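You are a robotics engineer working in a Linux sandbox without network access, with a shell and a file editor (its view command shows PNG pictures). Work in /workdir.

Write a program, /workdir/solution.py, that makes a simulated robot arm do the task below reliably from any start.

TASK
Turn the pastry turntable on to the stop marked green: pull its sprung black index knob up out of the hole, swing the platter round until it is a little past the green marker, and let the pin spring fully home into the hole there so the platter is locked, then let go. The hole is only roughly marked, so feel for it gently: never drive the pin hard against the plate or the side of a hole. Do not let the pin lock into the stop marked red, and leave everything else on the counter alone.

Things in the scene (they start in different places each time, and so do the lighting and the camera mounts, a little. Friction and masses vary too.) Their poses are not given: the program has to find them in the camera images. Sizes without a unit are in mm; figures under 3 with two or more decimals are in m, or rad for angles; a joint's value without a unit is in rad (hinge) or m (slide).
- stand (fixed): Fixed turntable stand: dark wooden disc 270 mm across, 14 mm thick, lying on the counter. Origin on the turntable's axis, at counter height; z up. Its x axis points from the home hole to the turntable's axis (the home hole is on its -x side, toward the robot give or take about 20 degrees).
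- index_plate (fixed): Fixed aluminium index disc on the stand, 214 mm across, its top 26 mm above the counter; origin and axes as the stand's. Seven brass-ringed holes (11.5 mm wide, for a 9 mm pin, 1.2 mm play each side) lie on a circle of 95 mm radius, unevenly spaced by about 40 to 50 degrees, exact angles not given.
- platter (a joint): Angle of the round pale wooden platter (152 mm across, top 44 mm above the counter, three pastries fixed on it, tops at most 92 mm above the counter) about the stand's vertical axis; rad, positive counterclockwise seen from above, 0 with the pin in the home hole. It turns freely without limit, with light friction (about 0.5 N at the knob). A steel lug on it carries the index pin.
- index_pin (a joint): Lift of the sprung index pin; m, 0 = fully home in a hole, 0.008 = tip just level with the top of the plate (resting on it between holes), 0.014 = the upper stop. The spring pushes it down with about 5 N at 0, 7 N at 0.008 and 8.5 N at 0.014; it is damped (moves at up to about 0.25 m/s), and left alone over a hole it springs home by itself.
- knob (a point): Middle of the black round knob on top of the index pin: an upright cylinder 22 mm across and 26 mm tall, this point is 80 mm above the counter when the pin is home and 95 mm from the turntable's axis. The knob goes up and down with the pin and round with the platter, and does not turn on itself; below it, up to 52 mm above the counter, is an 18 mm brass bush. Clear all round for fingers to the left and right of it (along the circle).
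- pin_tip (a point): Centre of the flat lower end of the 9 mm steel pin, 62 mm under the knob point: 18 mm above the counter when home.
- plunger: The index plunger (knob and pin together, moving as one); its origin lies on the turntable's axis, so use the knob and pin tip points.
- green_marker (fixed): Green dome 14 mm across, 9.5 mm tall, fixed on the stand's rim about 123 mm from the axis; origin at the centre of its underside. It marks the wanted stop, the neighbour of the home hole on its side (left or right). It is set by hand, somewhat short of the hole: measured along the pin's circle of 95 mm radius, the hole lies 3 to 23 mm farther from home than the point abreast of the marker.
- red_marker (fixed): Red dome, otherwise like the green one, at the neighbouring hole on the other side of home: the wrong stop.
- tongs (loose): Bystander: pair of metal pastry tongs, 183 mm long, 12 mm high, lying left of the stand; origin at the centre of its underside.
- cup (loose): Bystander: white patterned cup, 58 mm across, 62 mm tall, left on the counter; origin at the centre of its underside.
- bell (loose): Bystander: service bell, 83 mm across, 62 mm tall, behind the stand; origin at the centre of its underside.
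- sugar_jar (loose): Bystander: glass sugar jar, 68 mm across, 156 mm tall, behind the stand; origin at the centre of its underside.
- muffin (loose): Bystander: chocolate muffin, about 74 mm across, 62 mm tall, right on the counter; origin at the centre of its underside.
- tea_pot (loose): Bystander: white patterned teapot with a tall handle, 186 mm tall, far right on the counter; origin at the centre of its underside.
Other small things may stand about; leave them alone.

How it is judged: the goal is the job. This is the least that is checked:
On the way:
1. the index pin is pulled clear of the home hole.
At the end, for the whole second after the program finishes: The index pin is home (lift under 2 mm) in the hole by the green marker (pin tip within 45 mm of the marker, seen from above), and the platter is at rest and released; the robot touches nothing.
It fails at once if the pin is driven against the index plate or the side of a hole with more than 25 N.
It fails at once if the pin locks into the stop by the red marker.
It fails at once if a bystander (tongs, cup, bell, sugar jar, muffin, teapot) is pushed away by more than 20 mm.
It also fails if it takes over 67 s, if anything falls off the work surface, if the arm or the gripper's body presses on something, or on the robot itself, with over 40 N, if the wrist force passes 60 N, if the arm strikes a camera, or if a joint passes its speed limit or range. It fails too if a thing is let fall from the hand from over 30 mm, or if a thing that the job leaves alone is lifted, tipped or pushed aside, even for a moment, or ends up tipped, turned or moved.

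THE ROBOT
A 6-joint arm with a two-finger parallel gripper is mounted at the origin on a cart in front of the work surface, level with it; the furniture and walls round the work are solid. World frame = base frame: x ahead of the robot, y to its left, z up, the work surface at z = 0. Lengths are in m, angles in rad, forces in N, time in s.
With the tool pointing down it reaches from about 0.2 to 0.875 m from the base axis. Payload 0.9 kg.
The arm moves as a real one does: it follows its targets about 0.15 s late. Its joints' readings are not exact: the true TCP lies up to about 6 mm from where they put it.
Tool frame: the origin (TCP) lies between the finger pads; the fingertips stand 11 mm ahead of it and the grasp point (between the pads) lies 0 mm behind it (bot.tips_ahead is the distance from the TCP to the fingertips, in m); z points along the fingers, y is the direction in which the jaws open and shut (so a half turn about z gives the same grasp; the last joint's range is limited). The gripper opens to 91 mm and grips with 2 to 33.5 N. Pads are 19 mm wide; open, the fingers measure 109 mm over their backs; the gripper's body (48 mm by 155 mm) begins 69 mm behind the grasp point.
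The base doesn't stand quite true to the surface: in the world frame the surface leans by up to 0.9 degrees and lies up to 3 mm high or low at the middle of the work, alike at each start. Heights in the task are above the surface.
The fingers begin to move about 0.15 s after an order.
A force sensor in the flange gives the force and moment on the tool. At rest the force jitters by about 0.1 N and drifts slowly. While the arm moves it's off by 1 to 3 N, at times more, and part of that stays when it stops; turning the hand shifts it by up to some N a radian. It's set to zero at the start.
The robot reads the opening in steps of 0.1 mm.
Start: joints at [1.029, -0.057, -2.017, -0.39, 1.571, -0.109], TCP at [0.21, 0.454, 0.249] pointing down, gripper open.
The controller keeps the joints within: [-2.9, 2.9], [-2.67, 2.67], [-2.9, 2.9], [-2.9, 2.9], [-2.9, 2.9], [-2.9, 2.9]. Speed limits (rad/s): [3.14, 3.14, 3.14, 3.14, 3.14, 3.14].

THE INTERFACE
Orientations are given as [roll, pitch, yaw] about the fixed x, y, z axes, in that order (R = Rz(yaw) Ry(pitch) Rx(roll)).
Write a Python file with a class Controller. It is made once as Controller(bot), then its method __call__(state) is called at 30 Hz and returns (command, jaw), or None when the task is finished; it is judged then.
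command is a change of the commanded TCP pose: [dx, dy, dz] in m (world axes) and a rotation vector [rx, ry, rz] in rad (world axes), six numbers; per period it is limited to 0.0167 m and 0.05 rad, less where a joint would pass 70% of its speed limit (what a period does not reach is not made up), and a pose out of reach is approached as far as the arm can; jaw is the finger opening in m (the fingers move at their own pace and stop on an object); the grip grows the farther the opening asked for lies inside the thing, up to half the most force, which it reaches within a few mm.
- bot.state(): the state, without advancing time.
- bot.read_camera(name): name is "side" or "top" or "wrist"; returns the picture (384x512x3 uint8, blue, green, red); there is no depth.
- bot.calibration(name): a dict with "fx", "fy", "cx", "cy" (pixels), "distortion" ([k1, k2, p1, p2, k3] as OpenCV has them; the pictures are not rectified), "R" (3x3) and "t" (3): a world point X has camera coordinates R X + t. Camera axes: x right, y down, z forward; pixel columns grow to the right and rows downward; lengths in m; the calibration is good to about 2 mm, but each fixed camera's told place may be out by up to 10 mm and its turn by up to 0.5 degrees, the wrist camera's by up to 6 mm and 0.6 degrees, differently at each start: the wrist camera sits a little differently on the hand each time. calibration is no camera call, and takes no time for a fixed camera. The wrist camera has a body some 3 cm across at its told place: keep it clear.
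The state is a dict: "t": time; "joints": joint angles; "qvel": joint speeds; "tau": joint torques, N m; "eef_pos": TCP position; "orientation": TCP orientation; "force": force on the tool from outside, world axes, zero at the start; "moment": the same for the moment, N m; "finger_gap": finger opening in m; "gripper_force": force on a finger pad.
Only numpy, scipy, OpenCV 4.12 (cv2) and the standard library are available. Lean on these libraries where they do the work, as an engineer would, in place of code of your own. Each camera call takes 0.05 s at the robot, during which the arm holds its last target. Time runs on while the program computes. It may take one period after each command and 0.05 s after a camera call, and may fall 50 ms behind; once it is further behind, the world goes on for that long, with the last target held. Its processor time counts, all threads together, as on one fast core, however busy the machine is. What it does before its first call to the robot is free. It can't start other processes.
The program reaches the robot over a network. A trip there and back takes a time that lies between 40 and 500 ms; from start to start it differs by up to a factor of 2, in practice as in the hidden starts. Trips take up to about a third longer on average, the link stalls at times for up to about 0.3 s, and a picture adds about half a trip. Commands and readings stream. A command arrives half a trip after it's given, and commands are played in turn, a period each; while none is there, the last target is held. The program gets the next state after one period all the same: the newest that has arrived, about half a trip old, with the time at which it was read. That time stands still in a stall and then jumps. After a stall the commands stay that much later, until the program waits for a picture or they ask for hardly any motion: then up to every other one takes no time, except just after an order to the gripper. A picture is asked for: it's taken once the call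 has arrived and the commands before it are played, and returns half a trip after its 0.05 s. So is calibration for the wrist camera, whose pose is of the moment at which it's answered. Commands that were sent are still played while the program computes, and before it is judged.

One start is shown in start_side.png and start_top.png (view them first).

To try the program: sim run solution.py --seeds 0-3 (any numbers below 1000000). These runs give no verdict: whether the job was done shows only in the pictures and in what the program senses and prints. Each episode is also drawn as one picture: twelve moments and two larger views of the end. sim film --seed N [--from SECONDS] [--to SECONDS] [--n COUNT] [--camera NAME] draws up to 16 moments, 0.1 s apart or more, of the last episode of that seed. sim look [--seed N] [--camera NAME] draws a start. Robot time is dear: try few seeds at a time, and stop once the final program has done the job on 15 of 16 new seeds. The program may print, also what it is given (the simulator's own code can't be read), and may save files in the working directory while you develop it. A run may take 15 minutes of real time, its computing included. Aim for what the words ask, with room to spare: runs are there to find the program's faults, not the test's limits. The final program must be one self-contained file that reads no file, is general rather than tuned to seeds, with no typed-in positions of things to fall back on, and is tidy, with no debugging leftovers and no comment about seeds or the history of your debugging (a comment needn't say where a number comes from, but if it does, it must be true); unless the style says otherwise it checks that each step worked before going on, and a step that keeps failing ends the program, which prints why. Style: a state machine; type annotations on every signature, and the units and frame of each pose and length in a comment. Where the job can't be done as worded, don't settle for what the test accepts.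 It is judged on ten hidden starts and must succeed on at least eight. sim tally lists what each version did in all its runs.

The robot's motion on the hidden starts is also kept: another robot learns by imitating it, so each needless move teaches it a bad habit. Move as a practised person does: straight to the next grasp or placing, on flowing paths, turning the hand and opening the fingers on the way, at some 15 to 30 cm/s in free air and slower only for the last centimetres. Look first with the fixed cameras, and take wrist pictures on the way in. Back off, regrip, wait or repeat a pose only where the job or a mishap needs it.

View /workdir/start_side.png

View /workdir/start_top.png

```bash
cd /workdir; ls -la; sim --help; python -V; nproc
```

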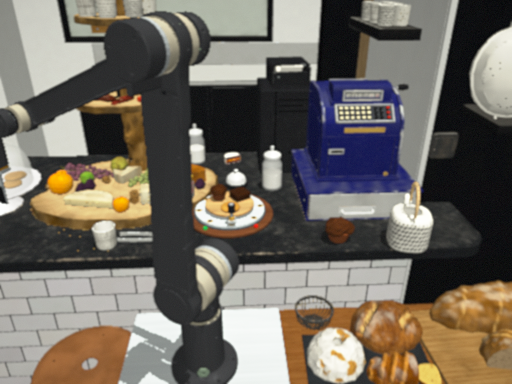

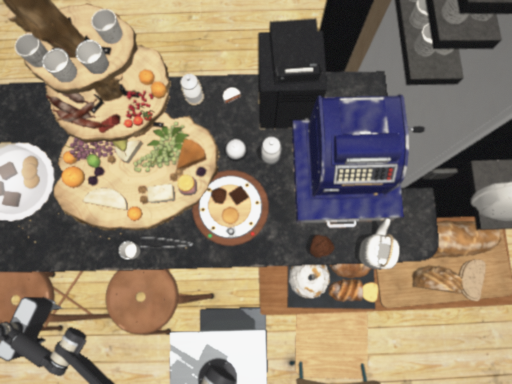

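```text
total 588
drwxr-xr-x  3 agent agent   4096 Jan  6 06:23 .
drwxr-xr-x 23 root  root    4096 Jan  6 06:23 ..
drwxr-xr-x  2 agent agent   4096 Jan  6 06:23 pics
-rw-r--r--  1 agent agent 302030 Jan  1  1970 start_side.png
-rw-r--r--  1 agent agent 283712 Jan  1  1970 start_top.png
usage: sim [-h] {run,look,film,tally} ...

positional arguments:
  {run,look,film,tally}

options:
  -h, --help            show this help message and exit
Python 3.13.15
4
```

```bash
cd /workdir; for c in run look film tally; do sim $c --help; done; ls pics; sim look --seed 1 --camera wrist; sim tally
```

```text
usage: sim run [-h] [--seeds SEEDS] [--film] program

positional arguments:
  program

options:
  -h, --help     show this help message and exit
  --seeds SEEDS
  --film
usage: sim look [-h] [--seed SEED] [--camera CAMERA]

options:
  -h, --help       show this help message and exit
  --seed SEED
  --camera CAMERA
usage: sim film [-h] [--seed SEED] [--from START] [--to STOP] [--n N]
                [--camera CAMERA]

options:
  -h, --help       show this help message and exit
  --seed SEED
  --from START
  --to STOP
  --n N
  --camera CAMERA
usage: sim tally [-h] [program]

positional arguments:
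  program

options:
  -h, --help  show this help message and exit
picture: /workdir/pics/look_1.png
no runs yet
```

View /workdir/pics/look_1.png

```bash
cd /workdir; mkdir -p dev; cat > dev/probe.py <<'E'
import numpy as np, cv2, pickle, time
class Controller:
    def __init__(s,bot):
        s.bot=bot; s.n=0
        d={}
        print(bot.state(), bot.tips_ahead, [a for a in dir(bot) if not a.startswith('_')])
        for c in ('top','side','wrist'):
            d[c]=(bot.read_camera(c),bot.calibration(c)); print(c,d[c][1],bot.state()['t'])
        d['state']=bot.state()
        pickle.dump(d,open('/workdir/dev/p_%d.pkl'%(time.time()*1000),'wb'))
    def __call__(s,st):
        return None
E
sim run dev/probe.py --seeds 0-5; ls dev pics
```

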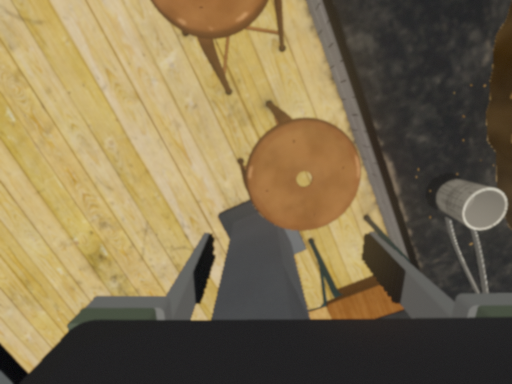

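```text
seed 0: ran (2.09 s)
  peaks (forces smoothed over 0.04 s; joint_speed as a share of its limit): {'wrist_N': 0.14, 'joint_speed': 0.0}
  printed:
    {'t': 0.0, 'joints': array([ 1.03010898, -0.05488934, -2.01999521, -0.38684079,  1.57378094,
           -0.10933393]), 'qvel': array([ 0.00032379, -0.00031671, -0.0003935 , -0.00059305, -0.00056523,
           -0.00065525]), 'tau': array([-6.40451145e-02, -8.38138197e+00,  9.35961446e+00, -1.96547852e+00,
           -2.63142014e-02,  2.64701110e-03]), 'eef_pos': array([0.20785613, 0.45330305, 0.24664177]), 'orientation': array([-3.13781089,  0.00709849,  1.13944519]), 'force': array([0., 0., 0.]), 'moment': array([-5.61362173e-05, -7.89854512e-04,  4.77791209e-04]), 'gripper_force': 0.0, 'finger_gap': 0.091164} 0.011 ['MotionError', 'calibration', 'read_camera', 'state', 'tips_ahead']
    top {'fx': 405.41746237538257, 'fy': 405.41746237538257, 'cx': 256.7748812187532, 'cy': 190.0286977421198, 'distortion': array([-0.05787458,  0.        ,  0.        ,  0.        ,  0.        ]), 'R': array([[-7.14668571e-03, -9.99974421e-01, -2.87019896e-04],
           [-9.80330334e-01,  7.06290448e-03, -1.97237300e-01],
           [ 1.97234282e-01, -1.12821868e-03, -9.80355734e-01]]), 't': array([-0.11543056,  0.60895662,  1.29731377])} 0.1667
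    side {'fx': 430.8277619536774, 'fy': 430.8277619536774, 'cx': 258.1740292434813, 'cy': 188.66280349544022, 'distortion': array([0.004912, 0.      , 0.      , 0.      , 0.      ]), 'R': array([[-0.08655304, -0.99604242, -0.02020068],
           [-0.45099396,  0.057254  , -0.89068874],
           [ 0.88832034, -0.06798143, -0.45416462]]), 't': array([-0.09562121,  0.33054996,  0.82880288])} 0.3917
    wrist {'fx': 264.37596956714896, 'fy': 264.37596956714896, 'cx': 259.23141176814505, 'cy': 192.93284416193566, 'distortion': array([-0.0141028,  0.       ,  0.       ,  0.       ,  0.       ]), 'R': array([[ 0.90834309, -0.41820845, -0.00381078],
           [-0.40054637, -0.8725303 ,  0.27973824],
           [-0.12031392, -0.25257191, -0.96006874]]), 't': array([0.02442535, 0.4419432 , 0.52949459])} 0.7333
seed 1: ran (2.05 s)
  peaks (forces smoothed over 0.04 s; joint_speed as a share of its limit): {'wrist_N': 0.14, 'joint_speed': 0.0}
  printed:
    {'t': 0.0, 'joints': array([ 1.0301204 , -0.05487888, -2.02001113, -0.38685215,  1.57378417,
           -0.10930373]), 'qvel': array([-1.53044946e-04,  1.94239625e-05, -2.91800020e-04, -3.34765448e-04,
            7.61643003e-04, -5.35992306e-05]), 'tau': array([-6.26156707e-02, -8.39002580e+00,  9.36287695e+00, -1.96449960e+00,
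           -1.90300739e-02,  6.14875744e-03]), 'eef_pos': array([0.20784886, 0.45330323, 0.24663007]), 'orientation': array([-3.13780626,  0.00711318,  1.13942642]), 'force': array([0., 0., 0.]), 'moment': array([0.00915486, 0.00610289, 0.00344965]), 'gripper_force': 0.0, 'finger_gap': 0.091164} 0.011 ['MotionError', 'calibration', 'read_camera', 'state', 'tips_ahead']
    top {'fx': 405.41746237538257, 'fy': 405.41746237538257, 'cx': 256.7748812187532, 'cy': 190.0286977421198, 'distortion': array([-0.05787458,  0.        ,  0.        ,  0.        ,  0.        ]), 'R': array([[-1.88581388e-02, -9.99822056e-01, -4.77415917e-04],
           [-9.84560685e-01,  1.86533941e-02, -1.74046859e-01],
           [ 1.74024793e-01, -2.81215487e-03, -9.84737256e-01]]), 't': array([-0.1204357 ,  0.57318007,  1.30448455])} 0.1583
    side {'fx': 430.8277619536774, 'fy': 430.8277619536774, 'cx': 258.1740292434813, 'cy': 188.66280349544022, 'distortion': array([0.004912, 0.      , 0.      , 0.      , 0.      ]), 'R': array([[-0.09631962, -0.99532667, -0.00688119],
           [-0.47557783,  0.05209351, -0.87812983],
           [ 0.87438451, -0.08130859, -0.47837292]]), 't': array([-0.10389029,  0.33615631,  0.83192357])} 0.3833
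    wrist {'fx': 264.37596956714896, 'fy': 264.37596956714896, 'cx': 259.23141176814505, 'cy': 192.93284416193566, 'distortion': array([-0.0141028,  0.       ,  0.       ,  0.       ,  0.       ]), 'R': array([[ 0.90834315, -0.41820834, -0.00380989],
           [-0.40054768, -0.87253275,  0.27972871],
           [-0.12030913, -0.25256362, -0.96007152]]), 't': array([0.02442725, 0.44194693, 0.5294987 ])} 0.7
seed 2: ran (2.18 s)
  peaks (forces smoothed over 0.04 s; joint_speed as a share of its limit): {'wrist_N': 0.14, 'joint_speed': 0.0}
  printed:
    {'t': 0.0, 'joints': array([ 1.03013577, -0.05487848, -2.02000379, -0.38684185,  1.57377174,
           -0.10929457]), 'qvel': array([-2.39032739e-04, -4.11088693e-04,  7.35508823e-04, -5.72806910e-05,
            4.27530269e-04, -1.16227193e-03]), 'tau': array([-6.40214343e-02, -8.39583629e+00,  9.35935686e+00, -1.96560993e+00,
           -2.57160768e-02, -4.73794924e-03]), 'eef_pos': array([0.20784437, 0.45330553, 0.2466321 ]), 'orientation': array([-3.13781831,  0.0071179 ,  1.13943264]), 'force': array([0., 0., 0.]), 'moment': array([-0.00014054,  0.00133   ,  0.00100295]), 'gripper_force': 0.0, 'finger_gap': 0.091164} 0.011 ['MotionError', 'calibration', 'read_camera', 'state', 'tips_ahead']
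    top {'fx': 405.41746237538257, 'fy': 405.41746237538257, 'cx': 256.7748812187532, 'cy': 190.0286977421198, 'distortion': array([-0.05787458,  0.        ,  0.        ,  0.        ,  0.        ]), 'R': array([[-0.0252277 , -0.99963478, -0.00968839],
           [-0.98060536,  0.02662939, -0.19417517],
           [ 0.19436225,  0.00460189, -0.98091903]]), 't': array([-0.1149236 ,  0.59771335,  1.32807966])} 0.1833
    side {'fx': 430.8277619536774, 'fy': 430.8277619536774, 'cx': 258.1740292434813, 'cy': 188.66280349544022, 'distortion': array([0.004912, 0.      , 0.      , 0.      , 0.      ]), 'R': array([[-0.06401215, -0.99763415, -0.02507073],
           [-0.44872345,  0.05121307, -0.89220204],
           [ 0.89137518, -0.04586195, -0.4509401 ]]), 't': array([-0.07504939,  0.36045766,  0.81710744])} 0.4167
    wrist {'fx': 264.37596956714896, 'fy': 264.37596956714896, 'cx': 259.23141176814505, 'cy': 192.93284416193566, 'distortion': array([-0.0141028,  0.       ,  0.       ,  0.       ,  0.       ]), 'R': array([[ 0.90834324, -0.41820812, -0.00381105],
           [-0.40054594, -0.87253039,  0.27973857],
           [-0.1203142 , -0.25257214, -0.96006865]]), 't': array([0.02442513, 0.44193376, 0.52950426])} 0.8083
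seed 3: ran (2.24 s)
  peaks (forces smoothed over 0.04 s; joint_speed as a share of its limit): {'wrist_N': 0.14, 'joint_speed': 0.0}
  printed:
    {'t': 0.0, 'joints': array([ 1.03012469, -0.05488054, -2.02001519, -0.38684315,  1.57379953,
           -0.10930975]), 'qvel': array([-3.52589125e-04,  2.42393434e-04,  3.72482246e-04,  7.99789046e-05,
           -1.26500032e-04, -1.00034424e-03]), 'tau': array([-6.95385056e-02, -8.40559848e+00,  9.35787183e+00, -1.95821464e+00,
           -2.26055028e-02, -9.34985776e-04]), 'eef_pos': array([0.20784242, 0.45330284, 0.24662743]), 'orientation': array([-3.1377897 ,  0.00712281,  1.13943673]), 'force': array([0., 0., 0.]), 'moment': array([-0.00720712,  0.00112883,  0.00549417]), 'gripper_force': 0.0, 'finger_gap': 0.091164} 0.011 ['MotionError', 'calibration', 'read_camera', 'state', 'tips_ahead']
    top {'fx': 405.41746237538257, 'fy': 405.41746237538257, 'cx': 256.7748812187532, 'cy': 190.0286977421198, 'distortion': array([-0.05787458,  0.        ,  0.        ,  0.        ,  0.        ]), 'R': array([[-0.01215431, -0.99991903, -0.00376863],
           [-0.98347481,  0.01263511, -0.18060359],
           [ 0.18063659,  0.00151124, -0.98354875]]), 't': array([-0.12761944,  0.59089358,  1.32723886])} 0.1833
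    side {'fx': 430.8277619536774, 'fy': 430.8277619536774, 'cx': 258.1740292434813, 'cy': 188.66280349544022, 'distortion': array([0.004912, 0.      , 0.      , 0.      , 0.      ]), 'R': array([[-0.04194838, -0.99861298,  0.03181895],
           [-0.46055975, -0.00893464, -0.88758373],
           [ 0.88663693, -0.05188723, -0.45954615]]), 't': array([-0.10326024,  0.3337851 ,  0.84045559])} 0.4583
    wrist {'fx': 264.37596956714896, 'fy': 264.37596956714896, 'cx': 259.23141176814505, 'cy': 192.93284416193566, 'distortion': array([-0.0141028,  0.       ,  0.       ,  0.       ,  0.       ]), 'R': array([[ 0.90834325, -0.4182081 , -0.00381076],
           [-0.40054627, -0.87253095,  0.27973636],
           [-0.12031301, -0.25257025, -0.96006929]]), 't': array([0.02442496, 0.44194176, 0.5294964 ])} 0.875
seed 4: ran (2.05 s)
  peaks (forces smoothed over 0.04 s; joint_speed as a share of its limit): {'wrist_N': 0.14, 'joint_speed': 0.0}
  printed:
    {'t': 0.0, 'joints': array([ 1.03012309, -0.05487839, -2.02000701, -0.386834  ,  1.57378655,
           -0.10931053]), 'qvel': array([-9.63840051e-05,  6.11543145e-05,  1.00891417e-04, -6.13855293e-04,
           -3.08537499e-04, -4.91229165e-04]), 'tau': array([-6.51710107e-02, -8.40095077e+00,  9.35784230e+00, -1.96299589e+00,
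           -3.16111573e-02, -3.59684288e-03]), 'eef_pos': array([0.20784604, 0.45330208, 0.2466292 ]), 'orientation': array([-3.13780226,  0.00712733,  1.13943592]), 'force': array([0., 0., 0.]), 'moment': array([ 0.00127849, -0.00239119,  0.01118962]), 'gripper_force': 0.0, 'finger_gap': 0.091164} 0.011 ['MotionError', 'calibration', 'read_camera', 'state', 'tips_ahead']
    top {'fx': 405.41746237538257, 'fy': 405.41746237538257, 'cx': 256.7748812187532, 'cy': 190.0286977421198, 'distortion': array([-0.05787458,  0.        ,  0.        ,  0.        ,  0.        ]), 'R': array([[-0.0746434 , -0.99718565, -0.00701009],
           [-0.97718328,  0.07454429, -0.19888688],
           [ 0.1988497 , -0.00799545, -0.97999738]]), 't': array([-0.09454265,  0.61426447,  1.28326245])} 0.1583
    side {'fx': 430.8277619536774, 'fy': 430.8277619536774, 'cx': 258.1740292434813, 'cy': 188.66280349544022, 'distortion': array([0.004912, 0.      , 0.      , 0.      , 0.      ]), 'R': array([[-0.07265977, -0.9971903 ,  0.01822249],
           [-0.45697785,  0.01704627, -0.88931472],
           [ 0.88650539, -0.07294468, -0.45693246]]), 't': array([-0.10863969,  0.34835654,  0.83475938])} 0.35
    wrist {'fx': 264.37596956714896, 'fy': 264.37596956714896, 'cx': 259.23141176814505, 'cy': 192.93284416193566, 'distortion': array([-0.0141028,  0.       ,  0.       ,  0.       ,  0.       ]), 'R': array([[ 0.90834314, -0.41820835, -0.00381053],
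           [-0.40054698, -0.87253167,  0.27973308],
           [-0.12031152, -0.25256732, -0.96007025]]), 't': array([0.02442947, 0.4419471 , 0.52949923])} 0.6917
seed 5: ran (1.97 s)
  peaks (forces smoothed over 0.04 s; joint_speed as a share of its limit): {'wrist_N': 0.14, 'joint_speed': 0.0}
  printed:
    {'t': 0.0, 'joints': array([ 1.03012555, -0.0548905 , -2.02000998, -0.38686056,  1.57378872,
           -0.10932487]), 'qvel': array([ 1.66345248e-04,  6.25594874e-04, -3.91472705e-05, -9.21503793e-04,
            2.22234113e-04, -6.66092852e-04]), 'tau': array([-6.45189921e-02, -8.41303206e+00,  9.35123992e+00, -1.95995770e+00,
           -3.33803479e-02,  3.07917668e-03]), 'eef_pos': array([0.20784659, 0.45330625, 0.24663772]), 'orientation': array([-3.1378039 ,  0.00709154,  1.1394527 ]), 'force': array([0., 0., 0.]), 'moment': array([-0.01076878, -0.0037875 , -0.00091873]), 'gripper_force': 0.0, 'finger_gap': 0.091164} 0.011 ['MotionError', 'calibration', 'read_camera', 'state', 'tips_ahead']
    top {'fx': 405.41746237538257, 'fy': 405.41746237538257, 'cx': 256.7748812187532, 'cy': 190.0286977421198, 'distortion': array([-0.05787458,  0.        ,  0.        ,  0.        ,  0.        ]), 'R': array([[-0.03912794, -0.99922504, -0.00428024],
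           [-0.97800561,  0.03917458, -0.20486674],
           [ 0.20487565, -0.00382992, -0.97878052]]), 't': array([-0.11195705,  0.60110498,  1.31572924])} 0.15
    side {'fx': 430.8277619536774, 'fy': 430.8277619536774, 'cx': 258.1740292434813, 'cy': 188.66280349544022, 'distortion': array([0.004912, 0.      , 0.      , 0.      , 0.      ]), 'R': array([[-0.05796721, -0.99804465, -0.02338104],
           [-0.46332753,  0.04764097, -0.88490561],
           [ 0.88428921, -0.04046243, -0.46518318]]), 't': array([-0.08079019,  0.34159983,  0.81702835])} 0.3417
    wrist {'fx': 264.37596956714896, 'fy': 264.37596956714896, 'cx': 259.23141176814505, 'cy': 192.93284416193566, 'distortion': array([-0.0141028,  0.       ,  0.       ,  0.       ,  0.       ]), 'R': array([[ 0.90834331, -0.41820797, -0.0038099 ],
           [-0.40054694, -0.8725321 ,  0.2797318 ],
           [-0.12031033, -0.25256647, -0.96007062]]), 't': array([0.0244229 , 0.4419375 , 0.52950118])} 0.625
6 run
dev:
p_1799216639399.pkl
p_1799216639476.pkl
p_1799216640760.pkl
p_1799216641758.pkl
p_1799216647415.pkl
p_1799216647531.pkl
probe.py

pics:
look_1.png
```

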